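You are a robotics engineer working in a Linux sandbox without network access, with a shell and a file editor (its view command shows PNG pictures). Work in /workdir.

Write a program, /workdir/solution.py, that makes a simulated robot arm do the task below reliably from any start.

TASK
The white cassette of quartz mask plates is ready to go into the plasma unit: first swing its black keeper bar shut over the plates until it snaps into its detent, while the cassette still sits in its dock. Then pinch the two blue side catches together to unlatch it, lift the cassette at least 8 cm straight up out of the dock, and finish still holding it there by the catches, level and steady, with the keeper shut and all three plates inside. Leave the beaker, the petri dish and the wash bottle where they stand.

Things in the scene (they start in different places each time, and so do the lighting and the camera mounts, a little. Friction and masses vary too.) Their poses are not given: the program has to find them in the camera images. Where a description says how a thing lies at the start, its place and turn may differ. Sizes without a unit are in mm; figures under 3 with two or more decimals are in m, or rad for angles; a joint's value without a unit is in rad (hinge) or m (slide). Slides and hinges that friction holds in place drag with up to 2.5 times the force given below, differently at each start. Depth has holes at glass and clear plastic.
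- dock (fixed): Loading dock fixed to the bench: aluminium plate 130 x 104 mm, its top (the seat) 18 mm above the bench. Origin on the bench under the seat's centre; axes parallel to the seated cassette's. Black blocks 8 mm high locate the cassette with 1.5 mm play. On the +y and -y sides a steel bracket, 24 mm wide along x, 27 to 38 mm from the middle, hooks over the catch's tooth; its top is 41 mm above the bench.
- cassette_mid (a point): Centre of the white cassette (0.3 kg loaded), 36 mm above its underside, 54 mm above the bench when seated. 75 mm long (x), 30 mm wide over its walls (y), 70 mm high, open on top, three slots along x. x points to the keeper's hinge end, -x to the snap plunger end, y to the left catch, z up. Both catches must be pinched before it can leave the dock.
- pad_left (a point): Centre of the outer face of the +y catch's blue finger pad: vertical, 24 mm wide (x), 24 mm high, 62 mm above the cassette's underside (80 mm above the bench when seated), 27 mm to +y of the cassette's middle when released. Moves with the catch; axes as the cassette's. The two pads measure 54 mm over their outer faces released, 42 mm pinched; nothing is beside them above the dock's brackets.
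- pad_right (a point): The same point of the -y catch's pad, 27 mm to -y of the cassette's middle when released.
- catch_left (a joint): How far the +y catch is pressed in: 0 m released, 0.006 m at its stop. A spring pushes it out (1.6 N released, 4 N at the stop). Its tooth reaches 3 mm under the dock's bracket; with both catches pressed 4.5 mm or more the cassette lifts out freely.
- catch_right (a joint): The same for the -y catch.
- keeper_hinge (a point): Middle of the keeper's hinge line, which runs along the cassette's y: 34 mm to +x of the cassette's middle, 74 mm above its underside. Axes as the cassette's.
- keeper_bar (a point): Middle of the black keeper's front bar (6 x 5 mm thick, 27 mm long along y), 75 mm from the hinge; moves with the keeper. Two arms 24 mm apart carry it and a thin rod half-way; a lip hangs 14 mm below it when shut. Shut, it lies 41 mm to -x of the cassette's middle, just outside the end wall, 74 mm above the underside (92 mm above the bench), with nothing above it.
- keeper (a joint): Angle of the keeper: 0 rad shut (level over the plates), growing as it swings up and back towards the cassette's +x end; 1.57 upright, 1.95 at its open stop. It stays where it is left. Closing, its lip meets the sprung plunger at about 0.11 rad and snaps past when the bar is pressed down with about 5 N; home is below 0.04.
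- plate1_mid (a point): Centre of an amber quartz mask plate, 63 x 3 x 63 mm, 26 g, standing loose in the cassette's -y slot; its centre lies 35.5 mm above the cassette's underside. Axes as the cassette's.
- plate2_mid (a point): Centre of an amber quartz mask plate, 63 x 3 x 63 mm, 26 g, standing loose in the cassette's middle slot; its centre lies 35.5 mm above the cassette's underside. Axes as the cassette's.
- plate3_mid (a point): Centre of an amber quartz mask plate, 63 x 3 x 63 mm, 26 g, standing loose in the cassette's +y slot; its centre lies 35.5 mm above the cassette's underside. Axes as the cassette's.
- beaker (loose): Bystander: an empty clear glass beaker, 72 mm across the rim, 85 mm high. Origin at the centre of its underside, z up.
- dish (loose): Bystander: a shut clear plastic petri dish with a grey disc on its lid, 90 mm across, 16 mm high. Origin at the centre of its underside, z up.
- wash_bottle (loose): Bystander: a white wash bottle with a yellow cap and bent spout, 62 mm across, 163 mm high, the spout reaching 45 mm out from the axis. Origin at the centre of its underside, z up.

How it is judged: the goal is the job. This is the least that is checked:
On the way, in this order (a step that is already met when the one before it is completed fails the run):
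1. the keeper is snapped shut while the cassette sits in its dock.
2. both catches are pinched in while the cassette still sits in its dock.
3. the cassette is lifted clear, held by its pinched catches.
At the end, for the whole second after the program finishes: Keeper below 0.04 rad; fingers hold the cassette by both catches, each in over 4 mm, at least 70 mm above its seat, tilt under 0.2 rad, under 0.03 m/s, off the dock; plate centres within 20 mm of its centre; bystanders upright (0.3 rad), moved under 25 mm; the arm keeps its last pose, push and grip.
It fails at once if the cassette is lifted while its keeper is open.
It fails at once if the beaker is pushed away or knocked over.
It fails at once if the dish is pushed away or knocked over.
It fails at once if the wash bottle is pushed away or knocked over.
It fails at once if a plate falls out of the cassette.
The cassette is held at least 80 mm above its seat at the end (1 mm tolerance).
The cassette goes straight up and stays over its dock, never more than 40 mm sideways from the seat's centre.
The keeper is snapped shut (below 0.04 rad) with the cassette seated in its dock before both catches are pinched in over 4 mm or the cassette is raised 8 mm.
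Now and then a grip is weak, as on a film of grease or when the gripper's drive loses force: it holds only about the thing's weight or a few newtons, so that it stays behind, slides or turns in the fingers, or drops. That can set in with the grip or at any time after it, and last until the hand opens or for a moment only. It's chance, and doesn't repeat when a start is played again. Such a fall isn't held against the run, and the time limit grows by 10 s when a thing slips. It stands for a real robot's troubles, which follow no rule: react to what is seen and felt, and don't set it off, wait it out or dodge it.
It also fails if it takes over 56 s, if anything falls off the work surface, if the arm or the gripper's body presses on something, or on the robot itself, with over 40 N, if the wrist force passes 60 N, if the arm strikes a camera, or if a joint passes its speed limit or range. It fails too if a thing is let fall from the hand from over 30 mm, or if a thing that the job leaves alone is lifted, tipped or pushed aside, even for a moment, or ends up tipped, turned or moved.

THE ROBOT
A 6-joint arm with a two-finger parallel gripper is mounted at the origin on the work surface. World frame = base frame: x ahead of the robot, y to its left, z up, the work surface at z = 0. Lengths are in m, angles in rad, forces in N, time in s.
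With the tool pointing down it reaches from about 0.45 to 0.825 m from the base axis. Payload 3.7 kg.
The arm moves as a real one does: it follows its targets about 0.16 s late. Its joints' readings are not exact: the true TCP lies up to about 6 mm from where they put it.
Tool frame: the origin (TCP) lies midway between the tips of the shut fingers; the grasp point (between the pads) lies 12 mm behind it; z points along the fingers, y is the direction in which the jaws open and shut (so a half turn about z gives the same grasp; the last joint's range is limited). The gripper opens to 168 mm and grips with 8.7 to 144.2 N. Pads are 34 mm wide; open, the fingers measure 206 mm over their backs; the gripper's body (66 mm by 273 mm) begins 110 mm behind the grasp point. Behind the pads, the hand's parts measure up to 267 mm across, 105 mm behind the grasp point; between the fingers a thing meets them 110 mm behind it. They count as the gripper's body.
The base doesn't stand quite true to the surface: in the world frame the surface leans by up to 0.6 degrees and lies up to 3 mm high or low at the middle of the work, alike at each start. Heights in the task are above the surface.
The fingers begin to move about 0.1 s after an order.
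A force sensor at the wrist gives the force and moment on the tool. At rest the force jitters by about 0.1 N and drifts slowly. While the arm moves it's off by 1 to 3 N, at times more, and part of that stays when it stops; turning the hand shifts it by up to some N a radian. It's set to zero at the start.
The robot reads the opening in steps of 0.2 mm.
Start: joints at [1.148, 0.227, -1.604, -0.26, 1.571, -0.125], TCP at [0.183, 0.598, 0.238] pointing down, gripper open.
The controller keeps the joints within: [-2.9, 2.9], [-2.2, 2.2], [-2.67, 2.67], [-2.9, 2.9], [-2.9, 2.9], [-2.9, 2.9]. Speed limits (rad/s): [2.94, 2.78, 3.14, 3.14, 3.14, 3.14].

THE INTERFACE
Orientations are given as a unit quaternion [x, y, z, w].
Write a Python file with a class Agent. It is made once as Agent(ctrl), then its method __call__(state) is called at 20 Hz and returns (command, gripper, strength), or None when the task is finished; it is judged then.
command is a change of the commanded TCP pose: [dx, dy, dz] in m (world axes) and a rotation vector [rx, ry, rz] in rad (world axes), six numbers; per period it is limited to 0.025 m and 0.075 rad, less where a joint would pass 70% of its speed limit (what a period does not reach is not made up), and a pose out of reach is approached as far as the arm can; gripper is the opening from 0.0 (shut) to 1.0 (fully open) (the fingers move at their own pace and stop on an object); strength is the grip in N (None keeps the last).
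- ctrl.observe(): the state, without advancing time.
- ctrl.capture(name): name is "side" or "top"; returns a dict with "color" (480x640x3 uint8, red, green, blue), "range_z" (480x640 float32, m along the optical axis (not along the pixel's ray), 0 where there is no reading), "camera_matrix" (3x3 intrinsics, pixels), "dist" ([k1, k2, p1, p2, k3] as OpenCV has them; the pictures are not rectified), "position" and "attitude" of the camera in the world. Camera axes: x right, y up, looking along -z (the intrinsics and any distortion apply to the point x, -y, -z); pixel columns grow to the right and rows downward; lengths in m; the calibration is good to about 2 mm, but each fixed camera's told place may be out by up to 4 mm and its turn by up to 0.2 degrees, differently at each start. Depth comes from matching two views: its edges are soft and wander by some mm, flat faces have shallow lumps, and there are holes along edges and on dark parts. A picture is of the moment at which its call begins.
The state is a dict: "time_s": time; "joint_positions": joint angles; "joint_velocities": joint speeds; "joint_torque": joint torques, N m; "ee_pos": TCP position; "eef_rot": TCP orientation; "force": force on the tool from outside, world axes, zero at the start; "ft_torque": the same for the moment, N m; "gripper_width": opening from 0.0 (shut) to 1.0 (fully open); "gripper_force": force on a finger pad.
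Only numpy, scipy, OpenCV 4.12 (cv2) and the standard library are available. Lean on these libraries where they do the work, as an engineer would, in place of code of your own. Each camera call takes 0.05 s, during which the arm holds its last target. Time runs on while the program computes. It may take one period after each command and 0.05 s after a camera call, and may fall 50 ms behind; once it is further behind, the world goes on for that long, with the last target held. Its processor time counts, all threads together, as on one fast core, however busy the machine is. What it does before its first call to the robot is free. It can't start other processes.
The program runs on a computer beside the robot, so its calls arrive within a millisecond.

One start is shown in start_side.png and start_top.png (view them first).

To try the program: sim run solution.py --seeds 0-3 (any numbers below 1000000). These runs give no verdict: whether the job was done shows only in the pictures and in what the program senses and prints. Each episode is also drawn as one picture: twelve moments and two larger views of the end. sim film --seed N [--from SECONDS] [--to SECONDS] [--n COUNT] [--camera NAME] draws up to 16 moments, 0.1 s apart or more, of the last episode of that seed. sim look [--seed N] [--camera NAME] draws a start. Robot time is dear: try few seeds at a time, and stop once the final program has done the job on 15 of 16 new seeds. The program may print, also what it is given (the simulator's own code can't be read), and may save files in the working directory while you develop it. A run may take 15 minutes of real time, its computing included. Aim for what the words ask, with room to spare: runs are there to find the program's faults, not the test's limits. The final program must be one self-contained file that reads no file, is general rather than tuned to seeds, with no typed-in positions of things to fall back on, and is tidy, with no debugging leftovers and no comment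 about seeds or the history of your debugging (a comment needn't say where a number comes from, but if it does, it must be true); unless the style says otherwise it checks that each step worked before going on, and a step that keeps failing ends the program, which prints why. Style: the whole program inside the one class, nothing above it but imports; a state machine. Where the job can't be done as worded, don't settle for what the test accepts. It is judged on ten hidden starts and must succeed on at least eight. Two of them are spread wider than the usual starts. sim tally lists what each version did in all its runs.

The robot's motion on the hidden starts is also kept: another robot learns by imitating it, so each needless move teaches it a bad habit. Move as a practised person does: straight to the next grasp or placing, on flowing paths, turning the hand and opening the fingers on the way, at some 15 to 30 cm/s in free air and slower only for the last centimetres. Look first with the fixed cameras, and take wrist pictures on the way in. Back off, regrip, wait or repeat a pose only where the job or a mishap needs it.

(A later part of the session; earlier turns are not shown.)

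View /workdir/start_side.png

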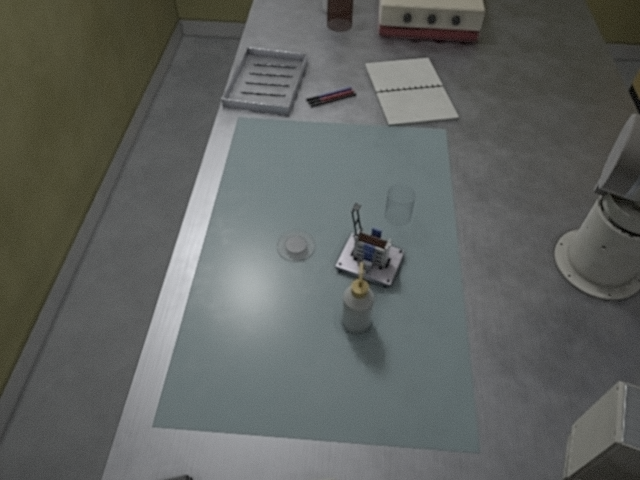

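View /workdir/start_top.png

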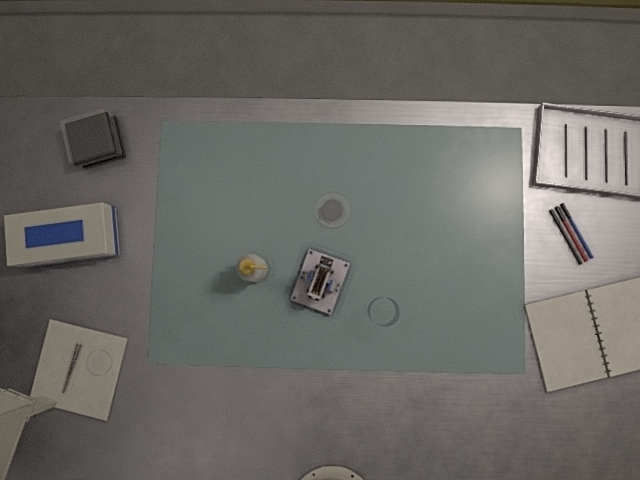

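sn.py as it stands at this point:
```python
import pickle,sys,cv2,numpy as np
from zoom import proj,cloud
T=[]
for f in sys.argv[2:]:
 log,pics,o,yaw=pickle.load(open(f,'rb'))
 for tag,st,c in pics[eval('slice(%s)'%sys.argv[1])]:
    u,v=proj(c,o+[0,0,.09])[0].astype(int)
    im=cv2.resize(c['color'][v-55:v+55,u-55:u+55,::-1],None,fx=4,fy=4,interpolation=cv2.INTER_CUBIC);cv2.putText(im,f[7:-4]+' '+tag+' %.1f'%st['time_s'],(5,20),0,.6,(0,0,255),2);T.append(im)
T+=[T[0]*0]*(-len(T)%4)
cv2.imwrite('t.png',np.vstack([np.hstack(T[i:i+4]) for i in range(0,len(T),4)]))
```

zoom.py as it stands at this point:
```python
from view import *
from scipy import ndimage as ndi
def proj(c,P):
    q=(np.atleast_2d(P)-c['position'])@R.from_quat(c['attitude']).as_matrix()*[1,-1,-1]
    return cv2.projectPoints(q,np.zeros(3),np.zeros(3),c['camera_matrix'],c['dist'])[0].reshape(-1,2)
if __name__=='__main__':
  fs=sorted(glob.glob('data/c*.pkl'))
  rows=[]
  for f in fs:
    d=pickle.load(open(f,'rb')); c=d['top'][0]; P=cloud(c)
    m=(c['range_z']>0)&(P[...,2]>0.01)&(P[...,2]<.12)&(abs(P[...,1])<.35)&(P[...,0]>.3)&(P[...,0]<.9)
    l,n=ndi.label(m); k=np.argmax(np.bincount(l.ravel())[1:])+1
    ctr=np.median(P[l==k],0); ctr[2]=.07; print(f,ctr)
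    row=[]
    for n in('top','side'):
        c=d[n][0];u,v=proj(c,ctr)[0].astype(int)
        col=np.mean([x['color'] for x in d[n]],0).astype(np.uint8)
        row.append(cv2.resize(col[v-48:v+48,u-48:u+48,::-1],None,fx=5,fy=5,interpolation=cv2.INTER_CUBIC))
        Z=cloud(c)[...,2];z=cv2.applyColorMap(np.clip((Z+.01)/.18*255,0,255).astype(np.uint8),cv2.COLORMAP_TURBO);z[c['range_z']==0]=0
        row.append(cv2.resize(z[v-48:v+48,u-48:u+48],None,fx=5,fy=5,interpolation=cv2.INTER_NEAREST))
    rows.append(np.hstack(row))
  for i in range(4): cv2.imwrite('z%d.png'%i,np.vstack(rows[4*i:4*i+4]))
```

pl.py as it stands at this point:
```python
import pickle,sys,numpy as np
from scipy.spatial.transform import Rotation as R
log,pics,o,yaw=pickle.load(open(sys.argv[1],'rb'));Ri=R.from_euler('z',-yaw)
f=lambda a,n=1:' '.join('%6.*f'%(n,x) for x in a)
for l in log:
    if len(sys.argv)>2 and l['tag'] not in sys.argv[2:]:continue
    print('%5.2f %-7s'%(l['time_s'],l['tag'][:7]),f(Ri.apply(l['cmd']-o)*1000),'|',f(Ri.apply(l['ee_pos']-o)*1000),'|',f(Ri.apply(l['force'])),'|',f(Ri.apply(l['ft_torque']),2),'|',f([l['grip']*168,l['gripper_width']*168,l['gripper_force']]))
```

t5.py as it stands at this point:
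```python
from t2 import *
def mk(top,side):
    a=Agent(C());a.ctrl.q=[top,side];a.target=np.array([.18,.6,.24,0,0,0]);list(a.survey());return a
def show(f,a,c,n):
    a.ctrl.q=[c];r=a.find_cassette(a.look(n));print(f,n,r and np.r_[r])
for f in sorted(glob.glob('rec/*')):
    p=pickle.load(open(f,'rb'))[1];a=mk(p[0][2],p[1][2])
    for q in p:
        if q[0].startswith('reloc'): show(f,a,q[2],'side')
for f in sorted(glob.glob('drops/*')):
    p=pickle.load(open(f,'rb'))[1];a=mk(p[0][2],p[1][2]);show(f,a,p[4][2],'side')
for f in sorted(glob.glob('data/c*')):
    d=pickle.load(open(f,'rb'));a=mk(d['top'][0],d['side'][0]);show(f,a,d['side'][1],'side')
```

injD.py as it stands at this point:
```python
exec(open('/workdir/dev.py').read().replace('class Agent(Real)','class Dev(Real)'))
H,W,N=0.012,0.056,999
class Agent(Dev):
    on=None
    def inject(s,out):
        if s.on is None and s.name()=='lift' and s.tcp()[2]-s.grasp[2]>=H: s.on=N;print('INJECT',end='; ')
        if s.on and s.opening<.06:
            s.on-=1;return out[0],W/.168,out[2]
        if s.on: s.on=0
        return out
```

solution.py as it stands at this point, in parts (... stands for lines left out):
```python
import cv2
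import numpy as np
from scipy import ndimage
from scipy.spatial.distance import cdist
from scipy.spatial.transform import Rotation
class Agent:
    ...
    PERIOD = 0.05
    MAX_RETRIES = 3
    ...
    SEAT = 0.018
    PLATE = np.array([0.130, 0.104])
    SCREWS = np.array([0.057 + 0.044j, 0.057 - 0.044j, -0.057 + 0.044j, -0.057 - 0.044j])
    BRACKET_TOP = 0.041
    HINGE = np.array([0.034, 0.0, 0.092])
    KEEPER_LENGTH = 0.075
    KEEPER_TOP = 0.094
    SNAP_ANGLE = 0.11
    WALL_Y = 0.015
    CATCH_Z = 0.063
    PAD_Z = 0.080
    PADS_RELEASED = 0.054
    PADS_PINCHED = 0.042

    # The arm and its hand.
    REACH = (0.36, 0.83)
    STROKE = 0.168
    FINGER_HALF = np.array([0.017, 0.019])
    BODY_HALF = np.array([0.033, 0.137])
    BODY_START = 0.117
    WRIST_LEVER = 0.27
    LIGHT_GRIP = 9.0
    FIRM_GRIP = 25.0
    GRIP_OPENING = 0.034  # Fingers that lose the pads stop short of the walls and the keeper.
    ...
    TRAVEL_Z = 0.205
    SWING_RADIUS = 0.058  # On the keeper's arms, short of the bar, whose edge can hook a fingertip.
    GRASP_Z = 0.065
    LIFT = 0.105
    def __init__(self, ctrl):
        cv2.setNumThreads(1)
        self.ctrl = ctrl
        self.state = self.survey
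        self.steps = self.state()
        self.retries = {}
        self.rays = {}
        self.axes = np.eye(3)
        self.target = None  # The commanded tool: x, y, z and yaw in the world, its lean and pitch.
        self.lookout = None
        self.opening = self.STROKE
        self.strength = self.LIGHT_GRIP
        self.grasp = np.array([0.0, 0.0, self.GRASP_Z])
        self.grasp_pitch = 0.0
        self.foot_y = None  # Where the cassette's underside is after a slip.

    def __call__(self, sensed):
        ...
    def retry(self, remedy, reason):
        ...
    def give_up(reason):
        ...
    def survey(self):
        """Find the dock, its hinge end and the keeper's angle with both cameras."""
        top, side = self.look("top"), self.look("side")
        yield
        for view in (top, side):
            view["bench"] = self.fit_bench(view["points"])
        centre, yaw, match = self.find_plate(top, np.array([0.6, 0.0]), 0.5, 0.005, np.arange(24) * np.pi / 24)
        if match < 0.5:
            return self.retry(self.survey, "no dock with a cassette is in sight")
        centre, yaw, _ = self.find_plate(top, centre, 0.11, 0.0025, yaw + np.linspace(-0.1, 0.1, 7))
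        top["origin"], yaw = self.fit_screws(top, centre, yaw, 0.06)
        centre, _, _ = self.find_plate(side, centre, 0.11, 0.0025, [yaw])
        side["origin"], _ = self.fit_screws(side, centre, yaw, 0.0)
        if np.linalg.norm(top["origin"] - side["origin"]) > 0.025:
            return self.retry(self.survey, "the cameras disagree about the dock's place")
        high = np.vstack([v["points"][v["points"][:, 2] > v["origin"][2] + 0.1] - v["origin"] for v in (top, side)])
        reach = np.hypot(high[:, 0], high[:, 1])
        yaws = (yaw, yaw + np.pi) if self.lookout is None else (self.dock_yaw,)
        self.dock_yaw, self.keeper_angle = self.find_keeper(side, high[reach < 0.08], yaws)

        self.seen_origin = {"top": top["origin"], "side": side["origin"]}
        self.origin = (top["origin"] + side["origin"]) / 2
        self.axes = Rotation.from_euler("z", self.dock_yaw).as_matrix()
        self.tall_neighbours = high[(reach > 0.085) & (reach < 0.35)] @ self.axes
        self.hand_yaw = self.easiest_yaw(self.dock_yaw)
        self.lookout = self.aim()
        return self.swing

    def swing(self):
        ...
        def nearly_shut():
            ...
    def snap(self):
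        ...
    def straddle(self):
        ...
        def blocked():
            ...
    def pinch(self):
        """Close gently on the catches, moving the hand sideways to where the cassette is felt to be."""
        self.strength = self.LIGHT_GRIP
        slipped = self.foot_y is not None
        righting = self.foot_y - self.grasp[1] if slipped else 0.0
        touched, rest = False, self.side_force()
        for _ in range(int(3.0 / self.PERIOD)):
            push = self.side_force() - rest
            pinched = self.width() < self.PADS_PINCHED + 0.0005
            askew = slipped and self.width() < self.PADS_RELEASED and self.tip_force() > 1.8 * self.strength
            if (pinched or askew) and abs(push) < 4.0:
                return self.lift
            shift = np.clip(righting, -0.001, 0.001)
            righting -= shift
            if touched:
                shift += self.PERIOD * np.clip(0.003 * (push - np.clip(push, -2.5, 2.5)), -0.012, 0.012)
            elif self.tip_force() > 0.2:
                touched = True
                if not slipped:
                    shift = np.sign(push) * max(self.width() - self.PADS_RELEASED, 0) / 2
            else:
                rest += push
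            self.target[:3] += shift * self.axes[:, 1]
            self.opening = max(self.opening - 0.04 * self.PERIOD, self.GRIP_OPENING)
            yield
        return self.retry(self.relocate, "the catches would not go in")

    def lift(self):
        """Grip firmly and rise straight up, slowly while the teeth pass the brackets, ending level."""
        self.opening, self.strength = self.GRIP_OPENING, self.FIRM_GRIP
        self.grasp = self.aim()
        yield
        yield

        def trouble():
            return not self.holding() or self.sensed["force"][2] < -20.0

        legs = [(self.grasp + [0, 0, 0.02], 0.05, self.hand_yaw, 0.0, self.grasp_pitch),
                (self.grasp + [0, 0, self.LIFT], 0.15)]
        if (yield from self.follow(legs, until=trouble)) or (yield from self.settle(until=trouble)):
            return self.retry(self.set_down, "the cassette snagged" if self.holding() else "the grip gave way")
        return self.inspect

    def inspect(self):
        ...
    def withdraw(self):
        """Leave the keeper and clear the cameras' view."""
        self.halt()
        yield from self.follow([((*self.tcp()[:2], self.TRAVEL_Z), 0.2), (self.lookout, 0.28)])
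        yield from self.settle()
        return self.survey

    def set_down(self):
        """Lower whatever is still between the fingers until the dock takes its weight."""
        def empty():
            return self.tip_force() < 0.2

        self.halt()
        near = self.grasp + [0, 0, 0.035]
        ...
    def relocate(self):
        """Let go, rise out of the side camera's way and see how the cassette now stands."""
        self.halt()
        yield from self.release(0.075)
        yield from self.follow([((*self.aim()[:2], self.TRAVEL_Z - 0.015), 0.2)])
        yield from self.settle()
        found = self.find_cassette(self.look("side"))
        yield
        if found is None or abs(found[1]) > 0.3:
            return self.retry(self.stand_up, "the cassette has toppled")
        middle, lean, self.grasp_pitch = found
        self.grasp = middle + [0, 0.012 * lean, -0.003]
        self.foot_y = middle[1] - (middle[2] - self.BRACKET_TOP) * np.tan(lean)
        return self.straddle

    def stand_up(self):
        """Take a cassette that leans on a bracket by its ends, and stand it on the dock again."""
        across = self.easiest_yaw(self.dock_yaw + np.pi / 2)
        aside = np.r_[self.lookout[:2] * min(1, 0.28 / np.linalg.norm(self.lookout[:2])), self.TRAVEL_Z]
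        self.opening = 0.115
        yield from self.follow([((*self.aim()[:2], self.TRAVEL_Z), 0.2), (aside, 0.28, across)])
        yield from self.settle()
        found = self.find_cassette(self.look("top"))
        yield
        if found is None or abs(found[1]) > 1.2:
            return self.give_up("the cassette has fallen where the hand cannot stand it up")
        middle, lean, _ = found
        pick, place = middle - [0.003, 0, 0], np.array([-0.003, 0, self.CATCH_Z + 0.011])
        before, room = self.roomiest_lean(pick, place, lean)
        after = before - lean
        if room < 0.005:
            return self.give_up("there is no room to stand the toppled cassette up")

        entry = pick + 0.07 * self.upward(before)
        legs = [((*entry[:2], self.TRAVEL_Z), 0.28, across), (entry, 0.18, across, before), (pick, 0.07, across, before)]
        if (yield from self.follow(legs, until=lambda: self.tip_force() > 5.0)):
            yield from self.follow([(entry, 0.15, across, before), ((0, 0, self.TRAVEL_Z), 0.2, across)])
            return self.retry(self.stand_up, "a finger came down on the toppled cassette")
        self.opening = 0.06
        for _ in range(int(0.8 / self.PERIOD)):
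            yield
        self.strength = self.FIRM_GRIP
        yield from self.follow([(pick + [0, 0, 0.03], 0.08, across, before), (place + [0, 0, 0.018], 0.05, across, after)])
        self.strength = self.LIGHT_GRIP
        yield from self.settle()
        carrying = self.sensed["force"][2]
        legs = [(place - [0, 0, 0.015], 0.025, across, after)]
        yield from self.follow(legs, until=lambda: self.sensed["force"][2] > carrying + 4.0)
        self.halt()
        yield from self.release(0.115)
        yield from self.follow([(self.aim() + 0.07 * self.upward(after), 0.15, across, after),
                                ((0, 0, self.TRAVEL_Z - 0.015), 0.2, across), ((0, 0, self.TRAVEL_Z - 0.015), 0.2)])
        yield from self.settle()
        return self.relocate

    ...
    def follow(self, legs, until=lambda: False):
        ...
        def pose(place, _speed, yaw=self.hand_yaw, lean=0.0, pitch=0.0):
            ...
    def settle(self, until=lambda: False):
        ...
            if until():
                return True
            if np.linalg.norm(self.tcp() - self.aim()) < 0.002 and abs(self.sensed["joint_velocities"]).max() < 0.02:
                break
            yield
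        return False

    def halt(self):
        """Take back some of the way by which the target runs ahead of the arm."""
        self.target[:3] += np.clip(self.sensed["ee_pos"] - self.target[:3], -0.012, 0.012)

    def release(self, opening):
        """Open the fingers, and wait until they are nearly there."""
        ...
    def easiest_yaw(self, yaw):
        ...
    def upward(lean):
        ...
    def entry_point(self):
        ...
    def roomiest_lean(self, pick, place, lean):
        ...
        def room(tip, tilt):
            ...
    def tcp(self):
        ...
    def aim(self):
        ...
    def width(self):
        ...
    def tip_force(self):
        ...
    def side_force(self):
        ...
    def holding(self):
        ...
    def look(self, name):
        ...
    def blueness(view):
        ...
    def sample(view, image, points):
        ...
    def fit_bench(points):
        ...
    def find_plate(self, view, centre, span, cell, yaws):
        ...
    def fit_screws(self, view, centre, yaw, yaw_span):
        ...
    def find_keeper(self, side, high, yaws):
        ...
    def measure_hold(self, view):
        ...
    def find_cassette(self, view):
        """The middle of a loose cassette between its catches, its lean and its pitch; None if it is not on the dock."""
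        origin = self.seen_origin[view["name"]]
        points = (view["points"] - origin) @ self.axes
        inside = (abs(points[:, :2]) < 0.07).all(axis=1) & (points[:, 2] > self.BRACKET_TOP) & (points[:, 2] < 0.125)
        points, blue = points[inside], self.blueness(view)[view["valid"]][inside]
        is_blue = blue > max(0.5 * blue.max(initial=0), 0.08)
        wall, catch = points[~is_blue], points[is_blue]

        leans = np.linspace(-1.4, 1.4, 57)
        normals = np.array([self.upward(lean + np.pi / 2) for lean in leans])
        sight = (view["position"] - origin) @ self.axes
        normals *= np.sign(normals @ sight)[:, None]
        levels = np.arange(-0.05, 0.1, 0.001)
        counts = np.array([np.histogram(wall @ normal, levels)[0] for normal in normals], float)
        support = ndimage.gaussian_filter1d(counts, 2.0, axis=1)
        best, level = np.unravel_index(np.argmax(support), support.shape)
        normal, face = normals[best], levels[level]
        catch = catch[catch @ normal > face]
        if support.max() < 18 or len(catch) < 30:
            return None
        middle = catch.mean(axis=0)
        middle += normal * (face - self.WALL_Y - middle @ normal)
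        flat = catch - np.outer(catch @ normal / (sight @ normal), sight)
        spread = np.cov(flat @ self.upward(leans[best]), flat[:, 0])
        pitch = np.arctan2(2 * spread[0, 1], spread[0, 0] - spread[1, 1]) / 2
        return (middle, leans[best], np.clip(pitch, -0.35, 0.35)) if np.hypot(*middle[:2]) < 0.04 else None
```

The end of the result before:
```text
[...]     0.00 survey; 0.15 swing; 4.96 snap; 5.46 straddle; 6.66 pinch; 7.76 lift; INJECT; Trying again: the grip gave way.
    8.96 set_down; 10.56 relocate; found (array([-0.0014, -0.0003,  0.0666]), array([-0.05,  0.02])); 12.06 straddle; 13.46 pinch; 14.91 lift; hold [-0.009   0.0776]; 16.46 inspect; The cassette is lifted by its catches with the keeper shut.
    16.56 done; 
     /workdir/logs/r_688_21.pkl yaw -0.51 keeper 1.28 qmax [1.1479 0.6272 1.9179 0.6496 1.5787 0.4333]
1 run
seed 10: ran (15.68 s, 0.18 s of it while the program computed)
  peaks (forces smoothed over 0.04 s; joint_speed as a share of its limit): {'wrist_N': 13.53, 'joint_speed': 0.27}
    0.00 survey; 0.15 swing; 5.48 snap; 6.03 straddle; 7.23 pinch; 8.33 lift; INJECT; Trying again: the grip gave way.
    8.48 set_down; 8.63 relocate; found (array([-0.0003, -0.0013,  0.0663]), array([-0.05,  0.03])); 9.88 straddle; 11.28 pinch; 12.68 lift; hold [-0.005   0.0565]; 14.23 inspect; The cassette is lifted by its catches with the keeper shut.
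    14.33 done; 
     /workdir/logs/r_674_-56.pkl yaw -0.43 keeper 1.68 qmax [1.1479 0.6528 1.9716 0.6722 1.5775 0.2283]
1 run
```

```bash
cd /workdir; python sn.py=2 2>/dev/null; python - <<'E'
import pickle,cv2,numpy as np,glob
from zoom import proj
T=[]
for f,ks in(('425_101',(2,3)),('578_-35',(2,3)),('524_49',(-1,)),('606_-21',(-1,)),('435_36',(-1,)),('688_21',(-1,))):
    log,pics,o,yaw=pickle.load(open('logs/r_%s.pkl'%f,'rb'))
    for k in ks:
        tag,st,c=pics[k];u,v=proj(c,o+[0,0,.09])[0].astype(int)
        im=cv2.resize(c['color'][v-55:v+55,u-55:u+55,::-1],None,fx=4,fy=4,interpolation=cv2.INTER_CUBIC);cv2.putText(im,f+tag,(5,20),0,.6,(0,0,255),2);T.append(im)
cv2.imwrite('t.png',np.vstack([np.hstack(T[:4]),np.hstack(T[4:])]))
E
python pl.py logs/r_435_36.pkl stand_up | sed -n 135,205p | cut -c1-140 | awk 'NR%2'
```

View /workdir/t.png

```text
16.68 stand_u   -0.4   -5.7   90.7 |   -1.1   -6.7   89.7 |    0.4    0.5   -2.8 |  -0.07  -0.04  -0.01 |   60.0   82.9   24.9
16.78 stand_u   -0.8   -4.7   90.9 |   -1.6   -5.7   89.9 |    0.4    0.1   -2.9 |   0.23  -0.04  -0.01 |   60.0   82.9   24.9
16.88 stand_u   -1.3   -3.7   91.1 |   -2.1   -4.6   90.1 |    0.6   -0.0   -3.0 |   0.52  -0.04  -0.00 |   60.0   82.9   24.9
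16.98 stand_u   -1.7   -2.7   91.4 |   -2.6   -3.6   90.3 |    0.2    0.0   -3.2 |   0.80  -0.05  -0.01 |   60.0   82.9   25.0
17.08 stand_u   -2.2   -1.7   91.6 |   -3.1   -2.6   90.5 |    0.3    0.7   -3.4 |   1.09  -0.04  -0.01 |   60.0   82.9   25.0
17.18 stand_u   -2.6   -0.8   91.8 |   -3.6   -1.7   90.8 |    0.2    0.6   -2.5 |   1.37  -0.04  -0.00 |   60.0   82.9   25.0
17.28 stand_u   -2.9   -0.2   92.0 |   -4.0   -0.6   91.0 |    0.6   -0.2   -3.2 |   1.62  -0.04  -0.01 |   60.0   82.9   25.0
17.38 stand_u   -3.0    0.0   92.0 |   -4.5    0.8   90.8 |    0.1    1.0   -3.7 |   1.93  -0.05  -0.02 |   60.0   82.9   25.0
17.48 stand_u   -3.0    0.0   92.0 |   -5.1    1.9   90.2 |    0.1    1.2   -4.9 |   2.11  -0.03  -0.02 |   60.0   83.5    9.0
17.58 stand_u   -3.0    0.0   92.0 |   -5.1    1.8   90.2 |   -0.4    1.5   -4.4 |   2.21   0.01  -0.05 |   60.0   83.5    9.0
17.68 stand_u   -3.0    0.0   92.0 |   -4.1    0.9   91.6 |    0.5    0.1   -3.9 |   2.03  -0.05   0.01 |   60.0   83.5    9.0
17.78 stand_u   -3.0    0.0   91.8 |   -3.5    0.6   92.3 |   -0.2    0.5   -4.0 |   2.07  -0.03  -0.01 |   60.0   83.5    9.0
17.88 stand_u   -3.0    0.0   90.5 |   -3.2    0.4   92.6 |   -0.3    0.3   -3.8 |   2.08  -0.02  -0.01 |   60.0   83.5    9.0
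17.98 stand_u   -3.0    0.0   88.3 |   -3.1    0.3   92.6 |   -0.6    0.1   -3.7 |   2.05   0.02  -0.04 |   60.0   83.5    9.0
18.08 stand_u   -3.0    0.0   85.8 |   -2.3    0.8   92.0 |   -0.1    0.5   -3.1 |   2.05  -0.05   0.01 |   60.0   83.5    9.0
18.18 stand_u   -3.0    0.0   83.3 |   -2.2    0.8   89.7 |    0.2    0.2   -3.5 |   2.07  -0.03  -0.01 |   60.0   83.5    9.0
18.28 stand_u   -3.0    0.0   80.8 |   -2.7    0.4   86.6 |    0.1    0.4   -3.9 |   2.10  -0.02  -0.02 |   60.0   83.5    9.0
18.38 stand_u   -3.0    0.0   78.3 |   -2.9    0.3   83.8 |   -0.2    0.3   -3.6 |   2.08  -0.01  -0.02 |   60.0   83.5    9.0
18.48 stand_u   -3.0    0.0   75.8 |   -2.9    0.3   81.3 |   -0.3    0.4   -3.7 |   2.09  -0.02  -0.01 |   60.0   83.5    9.0
18.58 stand_u   -3.0    0.0   73.3 |   -2.9    0.3   78.9 |   -0.3   -0.0   -3.4 |   2.07  -0.02  -0.01 |   60.0   83.5    9.0
18.68 stand_u   -3.0    0.0   70.8 |   -2.9    0.3   76.4 |   -0.3    0.3   -3.7 |   2.07  -0.02  -0.01 |   60.0   83.5    9.0
18.78 stand_u   -3.0    0.0   68.3 |   -2.8    0.3   74.0 |    0.0    1.2   -1.0 |   1.75  -0.06  -0.01 |   60.0   83.5    9.0
18.88 stand_u   -3.0    0.0   65.8 |   -2.4    0.3   71.8 |    0.2    1.1   -0.3 |   1.61  -0.09   0.01 |   60.0   83.5    9.0
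18.98 stand_u   -2.1    0.5   70.7 |   -1.7    0.9   69.9 |   -1.9    6.3   10.0 |   1.02   0.39  -0.39 |  115.0   83.3    8.9
19.08 stand_u   -2.1    0.5   70.7 |   -2.4    0.4   68.9 |    0.2    0.0   -1.1 |   1.58  -0.02  -0.01 |  115.0   86.5    0.0
19.18 stand_u   -2.1    1.3   71.9 |   -2.9    0.0   69.6 |    0.3    0.1   -1.5 |   1.60   0.00  -0.03 |  115.0  100.0    0.0
19.28 stand_u   -2.1    5.7   78.0 |   -2.3    0.5   70.8 |    0.2    0.5   -1.1 |   1.61  -0.05  -0.00 |  115.0  112.4    0.0
19.38 stand_u   -2.1   13.6   89.0 |   -2.6    1.6   72.8 |   -0.1   -0.8   -2.3 |   1.60  -0.01  -0.01 |  115.0  114.7    0.0
19.48 stand_u   -2.1   22.4  101.1 |   -2.7    5.9   78.8 |   -0.5   -0.8   -2.4 |   1.61  -0.02  -0.02 |  115.0  115.0    0.0
19.58 stand_u   -2.1   31.2  113.3 |   -2.2   13.5   89.1 |    0.4   -0.1   -0.9 |   1.60  -0.02  -0.01 |  115.0  115.0    0.0
19.68 stand_u   -2.1   36.7  124.5 |   -1.7   22.4  101.2 |    0.1    0.6   -0.9 |   1.60  -0.02  -0.01 |  115.0  115.0    0.0
19.78 stand_u   -1.9   36.5  134.0 |   -1.5   31.1  113.0 |    0.2    1.1   -1.3 |   1.69  -0.03  -0.00 |  115.0  115.0    0.0
19.88 stand_u   -1.6   31.7  142.2 |   -2.1   37.0  122.8 |   -0.0    3.3   -2.3 |   1.84  -0.03  -0.00 |  115.0  115.0    0.0
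19.98 stand_u   -1.4   26.4  150.2 |   -2.4   37.9  132.2 |   -0.4    2.3   -0.9 |   1.64  -0.00  -0.02 |  115.0  115.0    0.0
20.08 stand_u   -1.1   21.1  158.2 |   -2.3   33.8  141.5 |   -0.2    1.3    0.0 |   1.32  -0.02  -0.02 |  115.0  115.0    0.0
20.18 stand_u   -0.8   15.8  166.2 |   -1.6   28.2  150.8 |    0.8    1.3    0.1 |   1.06  -0.03  -0.01 |  115.0  115.0    0.0
```

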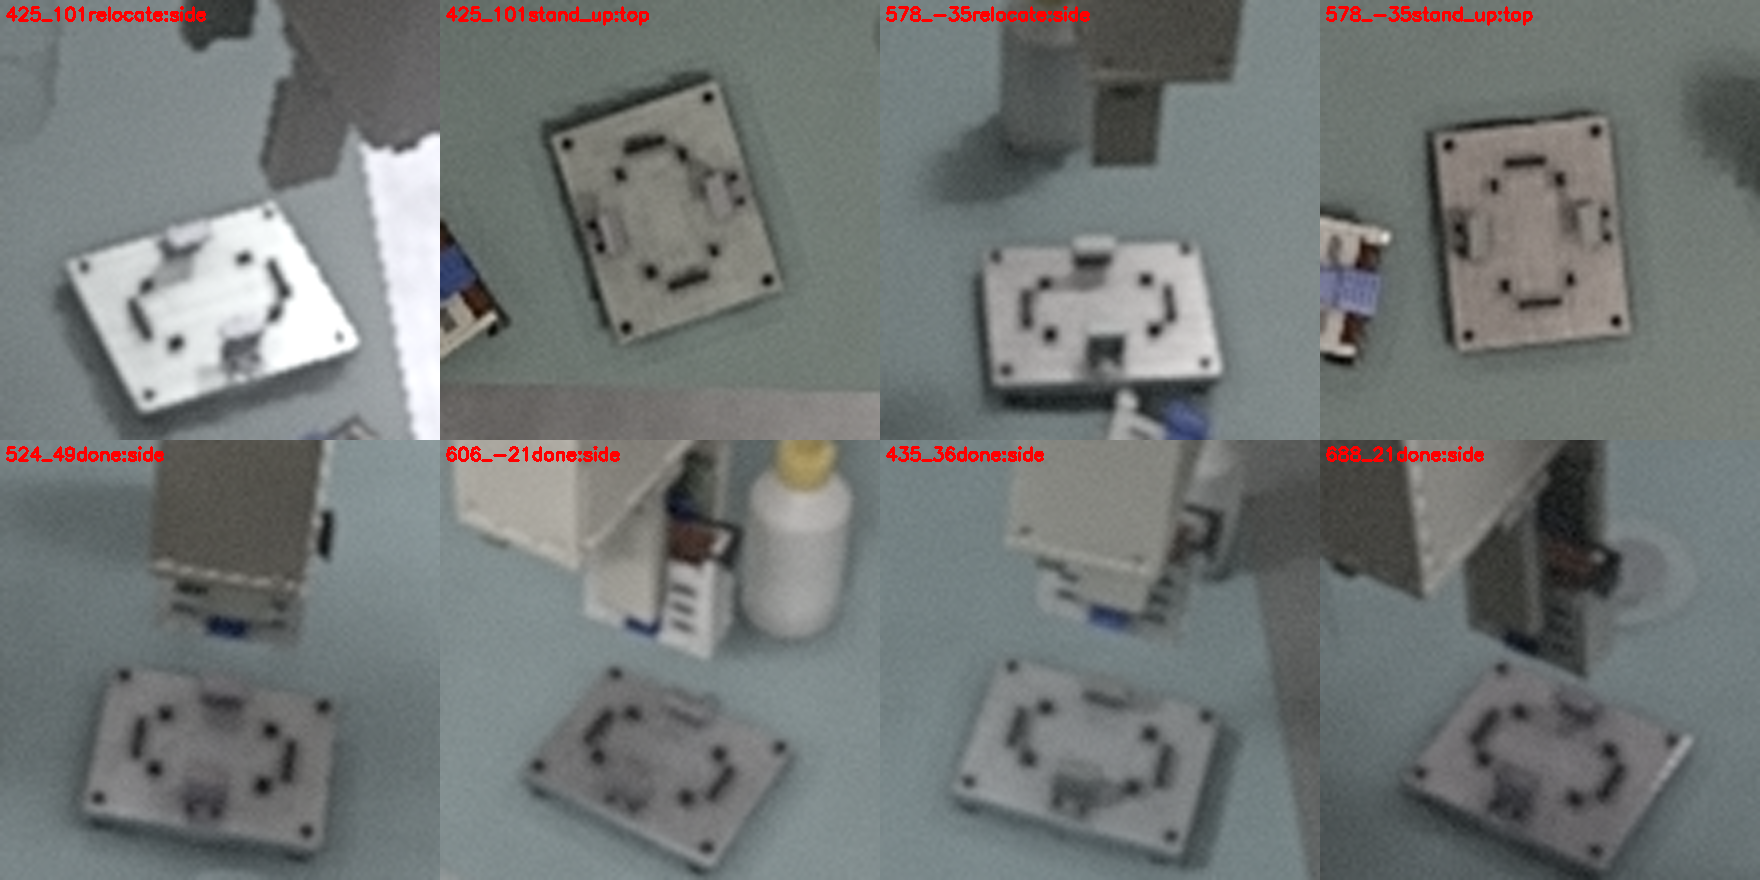

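```bash
cd /workdir; python - <<'E'
s=open('solution.py').read()
def rep(a,b):
    global s
    assert s.count(a)==1,a
    s=s.replace(a,b)
rep('''self.PADS_RELEASED, 0) / 2
''','''self.PADS_RELEASED, 0) / 2
                    self.origin += shift * self.axes[:, 1]
''')
rep("int(3.0 / self.PERIOD)","int(2.4 / self.PERIOD)")
rep("face = normals[best], levels[level]","face = normals[best], levels[level:level + 2].mean()")
rep("    REACH = (0.36, 0.83)\n","    REACH = (0.36, 0.83)\n    SEARCH_AREA = (np.array([0.6, 0.0]), 0.5)  # Centre and half side of a square in front of the base.\n")
rep("np.array([0.6, 0.0]), 0.5, 0.005","*self.SEARCH_AREA, 0.005")
rep('''        legs = [((*entry[:2], self.TRAVEL_Z), 0.28, across), (entry, 0.18, across, before), (pick, 0.07, across, before)]
''','''        legs = [((*entry[:2], self.TRAVEL_Z), 0.28, across),
                (entry, 0.18, across, before), (pick, 0.07, across, before)]
''')
rep('''        self.strength = self.FIRM_GRIP
        yield from self.follow([(pick + [0, 0, 0.03], 0.08, across, before), (place + [0, 0, 0.018], 0.05, across, after)])
''','''        if self.tip_force() < self.LIGHT_GRIP:
            yield from self.release(0.115)
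            yield from self.follow(back_out)
            return self.retry(self.stand_up, "the fingers missed the toppled cassette")

        self.strength = self.FIRM_GRIP
        yield from self.follow([(pick + [0, 0, 0.03], 0.08, across, before),
                                (place + [0, 0, 0.018], 0.05, across, after)])
''')
rep('''        if (yield from self.follow(legs, until=lambda: self.tip_force() > 5.0)):
            yield from self.follow([(entry, 0.15, across, before), ((0, 0, self.TRAVEL_Z), 0.2, across)])
''','''        back_out = [(entry, 0.15, across, before), ((0, 0, self.TRAVEL_Z), 0.2, across)]
        if (yield from self.follow(legs, until=lambda: self.tip_force() > 5.0)):
            self.halt()
            yield from self.follow(back_out)
''')
rep('''        yield from self.follow([((*self.aim()[:2], self.TRAVEL_Z), 0.2), (aside, 0.28, across)])
''','''        yield from self.follow([((*self.aim()[:2], self.TRAVEL_Z), 0.2, self.target[3]), (aside, 0.28, across)])
''')
rep('''        self.grasp = self.aim()
        yield
        yield
''','''        self.grasp = self.aim()
        yield from self.pause(0.1)
''')
rep('''        for _ in range(int(0.8 / self.PERIOD)):
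            yield
''','''        yield from self.pause(0.8)
''')
rep('''    def halt(self):''','''    def pause(self, seconds):
        for _ in range(round(seconds / self.PERIOD)):
            yield

    def halt(self):''')
open('solution.py','w').write(s)
E
awk 'length>120' solution.py
cat > injK.py <<'E'
exec(open('/workdir/dev.py').read().replace('class Agent(Real)','class Dev(Real)'))
class Agent(Dev):
    once=True
    def snap(s):
        r=yield from super().snap()
        if s.once: s.once=False;return s.retry(s.withdraw,'INJECTED')
        return r
E
rm logs/*; (sim run injK.py --seeds 9; sim run injD.py --seeds 7,11) | grep -v -e drawn -e printed
```

```text
seed 9: ran (18.77 s, 0.17 s of it while the program computed)
  peaks (forces smoothed over 0.04 s; joint_speed as a share of its limit): {'wrist_N': 33.34, 'joint_speed': 0.2}
    0.00 survey; 0.15 swing; 4.57 snap; Trying again: INJECTED.
    5.02 withdraw; 8.62 survey; 8.77 swing; 13.22 snap; 13.43 straddle; 14.68 pinch; 15.78 lift; hold [-0.001  -0.0448]; 17.32 inspect; The cassette is lifted by its catches with the keeper shut.
    17.43 done; 
     /workdir/logs/r_575_11.pkl yaw 0.33 keeper 0.00 qmax [1.1479 0.3597 2.0715 0.8231 1.572  0.816 ]
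1 run
seed 7: ran (48.92 s, 0.17 s of it while the program computed)
  peaks (forces smoothed over 0.04 s; joint_speed as a share of its limit): {'wrist_N': 15.08, 'joint_speed': 0.38}
    0.00 survey; 0.15 swing; 4.92 snap; 5.57 straddle; 6.77 pinch; 7.87 lift; INJECT; Trying again: the grip gave way.
    8.62 set_down; 8.77 relocate; found (array([ 0.0037, -0.0128,  0.0606]), array([-0.9 ,  0.08])); Trying again: the cassette has toppled.
    9.87 stand_up; found (array([ 0.0042, -0.0117,  0.058 ]), array([-1.  ,  0.06])); 22.37 relocate; found (array([-0.0015,  0.0139,  0.0597]), array([0.95, 0.07])); Trying again: the cassette has toppled.
    22.72 stand_up; found (array([-0.0006,  0.0132,  0.0609]), array([0.9, 0.1])); 34.57 relocate; found (array([-0.0026, -0.0075,  0.0578]), array([-0.85,  0.04])); Trying again: the cassette has toppled.
    34.92 stand_up; found (array([-0.0009, -0.0137,  0.0596]), array([-0.95,  0.08])); 47.22 relocate; found (array([-0.0026,  0.0123,  0.0584]), array([ 1.  , -0.03])); Giving up: the cassette has toppled.
    47.57 done; 
     /workdir/logs/r_435_37.pkl yaw -0.33 keeper 1.53 qmax [1.1479 0.4812 2.6171 1.017  2.0238 1.7298]
seed 11: ran (53.4 s)
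  peaks (forces smoothed over 0.04 s; joint_speed as a share of its limit): {'wrist_N': 13.21, 'joint_speed': 0.38}
    0.00 survey; 0.15 swing; 5.15 snap; 5.75 straddle; 6.95 pinch; 8.05 lift; INJECT; Trying again: the grip gave way.
    8.80 set_down; 8.95 relocate; found (array([ 0.0028, -0.0134,  0.0594]), array([-0.95,  0.04])); Trying again: the cassette has toppled.
    10.00 stand_up; found (array([ 0.0038, -0.0104,  0.0584]), array([-1.05,  0.05])); 22.70 relocate; found (array([-0.0008,  0.0124,  0.0599]), array([ 0.95, -0.02])); Trying again: the cassette has toppled.
    23.05 stand_up; found (array([-0.0007,  0.0161,  0.0637]), array([0.8 , 0.08])); 34.85 relocate; found (array([-0.0002, -0.0115,  0.0605]), array([-0.95,  0.06])); Trying again: the cassette has toppled.
    35.20 stand_up; found (array([ 0.0006, -0.0124,  0.0586]), array([-0.95,  0.05])); 47.35 relocate; found (array([-0.0008,  0.0003,  0.0724]), array([-0.1 ,  0.09])); 47.70 straddle; 49.05 pinch; 50.45 lift; hold [-0.01   0.138]; 51.95 inspect; The cassette is lifted by its catches with the keeper shut.
    52.05 done; 
     /workdir/logs/r_600_-67.pkl yaw -0.56 keeper 1.18 qmax [1.1479 0.5957 2.1502 1.0348 2.1734 1.6174]
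2 run
```

```bash
cd /workdir; cp injD.py injM.py; cat >> injM.py <<'E'
    MAX_RETRIES=2
    def settle(s,until=lambda:False):
        r=yield from super().settle(until)
        if s.name()=='stand_up' and s.tip_force()>5:
            print('\nINHAND',s.tcp(),s.target[4],end=' ');s.find_cassette(s.look('side'));yield
        return r
    def halt(s):
        if s.name()=='stand_up':
            print('\nDOWN',s.tcp(),end=' ');s.find_cassette(s.look('side'))
        super().halt()
E
rm logs/*; sim run injM.py --seeds 7 | grep -v -e drawn -e printed; python sn.py 3,11 logs/*
```

View /workdir/t.png

```text
seed 7: ran (15.52 s, 0.07 s of it while the program computed)
  peaks (forces smoothed over 0.04 s; joint_speed as a share of its limit): {'wrist_N': 12.95, 'joint_speed': 0.25}
    0.00 survey; 0.15 swing; 4.82 snap; 5.47 straddle; 6.67 pinch; 7.77 lift; INJECT; Trying again: the grip gave way.
    8.52 set_down; 8.67 relocate; found (array([ 0.0042, -0.0011,  0.0722]), array([-0.05,  0.03])); 9.77 straddle; 11.12 pinch; 12.52 lift; hold [-0.015   0.0713]; 14.07 inspect; The cassette is lifted by its catches with the keeper shut.
    14.17 done; 
     /workdir/logs/r_435_37.pkl yaw -0.33 keeper 1.53 qmax [1.1479 0.3143 2.4843 0.9219 1.5773 0.239 ]
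1 run
```

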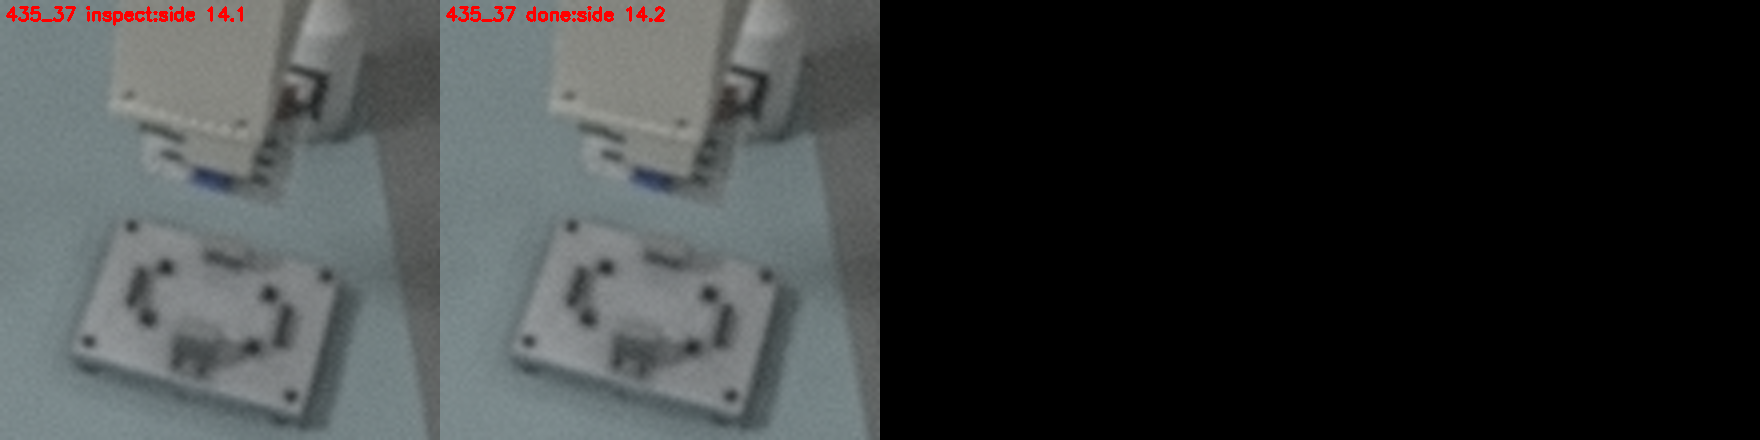

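```bash
cd /workdir; rm logs/*; sim run injM.py --seeds 11 | grep -v -e drawn -e printed; python sn.py 3,11 logs/*
```

View /workdir/t.png

```text
seed 11: ran (36.01 s, 0.06 s of it while the program computed)
  peaks (forces smoothed over 0.04 s; joint_speed as a share of its limit): {'wrist_N': 13.83, 'joint_speed': 0.38}
    0.00 survey; 0.15 swing; 5.21 snap; 5.81 straddle; 7.01 pinch; 8.11 lift; INJECT; Trying again: the grip gave way.
    8.86 set_down; 9.01 relocate; found (array([ 0.003 , -0.0124,  0.0603]), array([-0.9 ,  0.01])); Trying again: the cassette has toppled.
    10.06 stand_up; found (array([ 0.0038, -0.0122,  0.0573]), array([-0.95,  0.04])); 
    INHAND [-0.0032  0.001   0.0934] 0.4750000000000001 found (array([-0.0038,  0.0019,  0.0922]), array([ 0.2 , -0.18])); 
    DOWN [-0.0024  0.0001  0.0719] found (array([-0.0039,  0.0028,  0.0665]), array([ 0.2 , -0.16])); 22.36 relocate; found (array([-0.0011, -0.0002,  0.0738]), array([-0.05,  0.02])); 22.71 straddle; 24.06 pinch; 25.46 lift; hold [-0.013   0.1473]; 27.01 inspect; Trying again: the cassette has slid or turned in the fingers.
    27.11 set_down; 28.81 relocate; found (array([-0.0007,  0.0008,  0.0736]), array([-0.05, -0.  ])); 30.26 straddle; 31.61 pinch; 33.01 lift; hold [-0.012   0.1604]; 34.56 inspect; Giving up: the cassette has slid or turned in the fingers.
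    34.66 done; 
     /workdir/logs/r_600_-67.pkl yaw -0.56 keeper 1.18 qmax [1.1479 0.5611 2.1238 1.0267 2.0466 1.5667]
1 run
```

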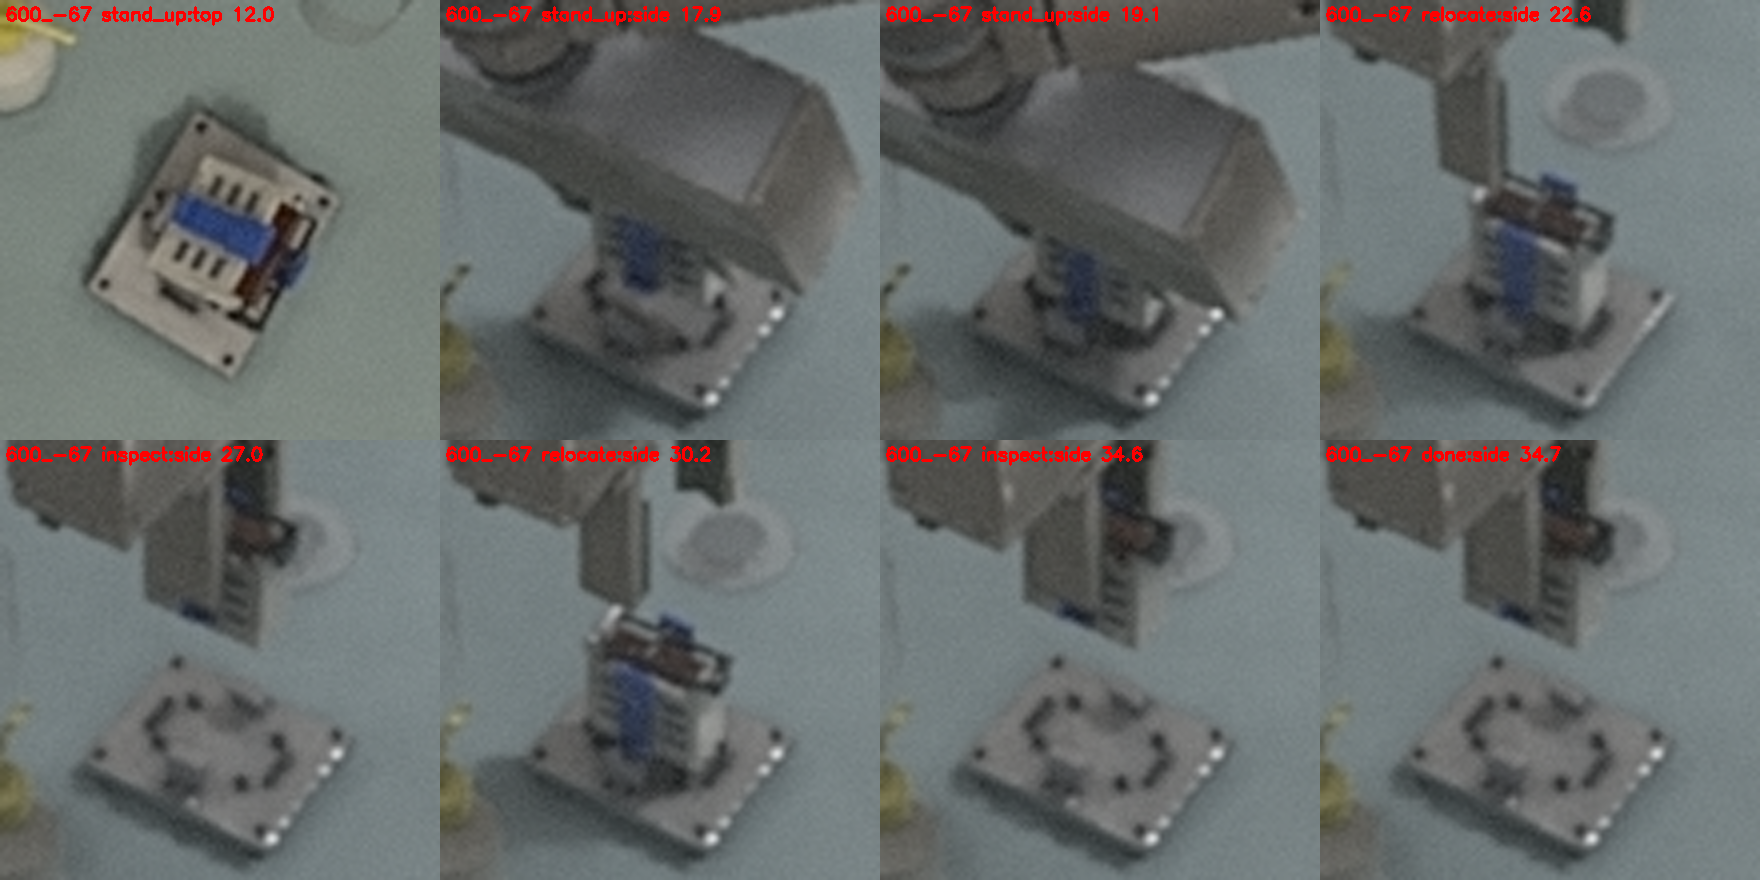

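```bash
cd /workdir; python - <<'E'
s=open('solution.py').read()
def rep(a,b):
    global s
    assert s.count(a)==1,a
    s=s.replace(a,b)
rep('''        self.strength = self.LIGHT_GRIP
        yield from self.settle()
        carrying = self.sensed["force"][2]
        legs = [(place - [0, 0, 0.015], 0.025, across, after)]
''','''        yield from self.settle()
        found = self.find_cassette(self.look("side"))
        yield
        if found is not None and abs(found[1]) < 0.35:
            place[1] -= found[0][1]
            after -= found[1]
        self.strength = self.LIGHT_GRIP
        carrying = self.sensed["force"][2]
        legs = [(place + [0, 0, 0.012], 0.025, across, after), (place - [0, 0, 0.015], 0.025, across, after)]
''')
rep('''        middle += normal * (face - self.WALL_Y - middle @ normal)
        flat = catch - np.outer(catch @ normal / (sight @ normal), sight)
        spread = np.cov(flat @ self.upward(leans[best]), flat[:, 0])
''','''        middle += normal * (face - self.WALL_Y - middle @ normal)
        middle += up * (np.percentile(catch @ up, 95) - self.CATCH_HALF - middle @ up)
        flat = catch - np.outer(catch @ normal / (sight @ normal), sight)
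        spread = np.cov(flat @ up, flat[:, 0])
''')
rep("normal, face = normals[best], levels","up, normal, face = self.upward(leans[best]), normals[best], levels")
rep("    CATCH_Z = 0.063\n","    CATCH_Z = 0.063\n    CATCH_HALF = 0.028\n")
rep("0.012 * lean, -0.003]","0.012 * lean, self.GRASP_Z - self.CATCH_Z]")
open('solution.py','w').write(s)
E
python t5.py
```

```text
rec/r_467_-9.pkl side [ 0.     0.001  0.062 -0.05   0.004]
rec/r_524_49.pkl side [ 0.004  0.004  0.062  0.15  -0.159]
rec/r_524_49.pkl side [ 0.004  0.002  0.064  0.15  -0.185]
rec/r_524_49.pkl side [ 0.005  0.001  0.066  0.25  -0.117]
rec/r_524_49.pkl side [ 0.006  0.     0.064  0.2   -0.117]
rec/r_572_70.pkl side [ 0.006 -0.011  0.058 -0.95  -0.008]
rec/r_572_70.pkl side [-0.001 -0.001  0.073  0.    -0.002]
rec/r_606_-21.pkl side [-0.003 -0.01   0.059 -0.85  -0.114]
rec/r_606_-21.pkl side [ 0.002 -0.002  0.069 -0.1    0.023]
rec/r_606_-21.pkl side [ 0.004 -0.001  0.065 -0.05  -0.129]
drops/r_435_36.pkl side [-0.001  0.001  0.072 -0.05   0.004]
drops/r_524_49.pkl side [ 0.005 -0.008  0.057 -1.     0.016]
drops/r_572_70.pkl side [-0.003 -0.009  0.059 -1.     0.002]
drops/r_688_21.pkl side [-0.005 -0.011  0.06  -0.95  -0.014]
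data/c000_510823.pkl side [-0.001  0.003  0.065  0.     0.007]
data/c001_497553.pkl side [-0.002 -0.     0.058 -0.05   0.009]
data/c002_502760.pkl side [ 0.001  0.001  0.063  0.    -0.015]
data/c003_487859.pkl side [ 0.002  0.003  0.057 -0.05   0.052]
data/c004_496724.pkl side [-0.001 -0.     0.058 -0.1    0.034]
data/c005_524780.pkl side [-0.001  0.004  0.06  -0.05  -0.01 ]
data/c006_485063.pkl side [-0.001  0.001  0.061  0.     0.016]
data/c007_488530.pkl side [-0.002  0.002  0.056 -0.1    0.009]
data/c008_523533.pkl side [ 0.     0.001  0.06  -0.05   0.02 ]
data/c009_495942.pkl side [0.002 0.001 0.063 0.05  0.045]
data/c010_518784.pkl side [ 0.001  0.001  0.058 -0.05  -0.028]
data/c011_494930.pkl side [-0.001  0.002  0.059 -0.1    0.092]
data/c012_507422.pkl side [-0.    -0.     0.057  0.     0.002]
data/c013_521166.pkl side [0.    0.001 0.062 0.    0.025]
data/c014_518248.pkl side [0.001 0.001 0.061 0.    0.03 ]
data/c015_493164.pkl side [ 0.    -0.     0.059 -0.05   0.033]
```

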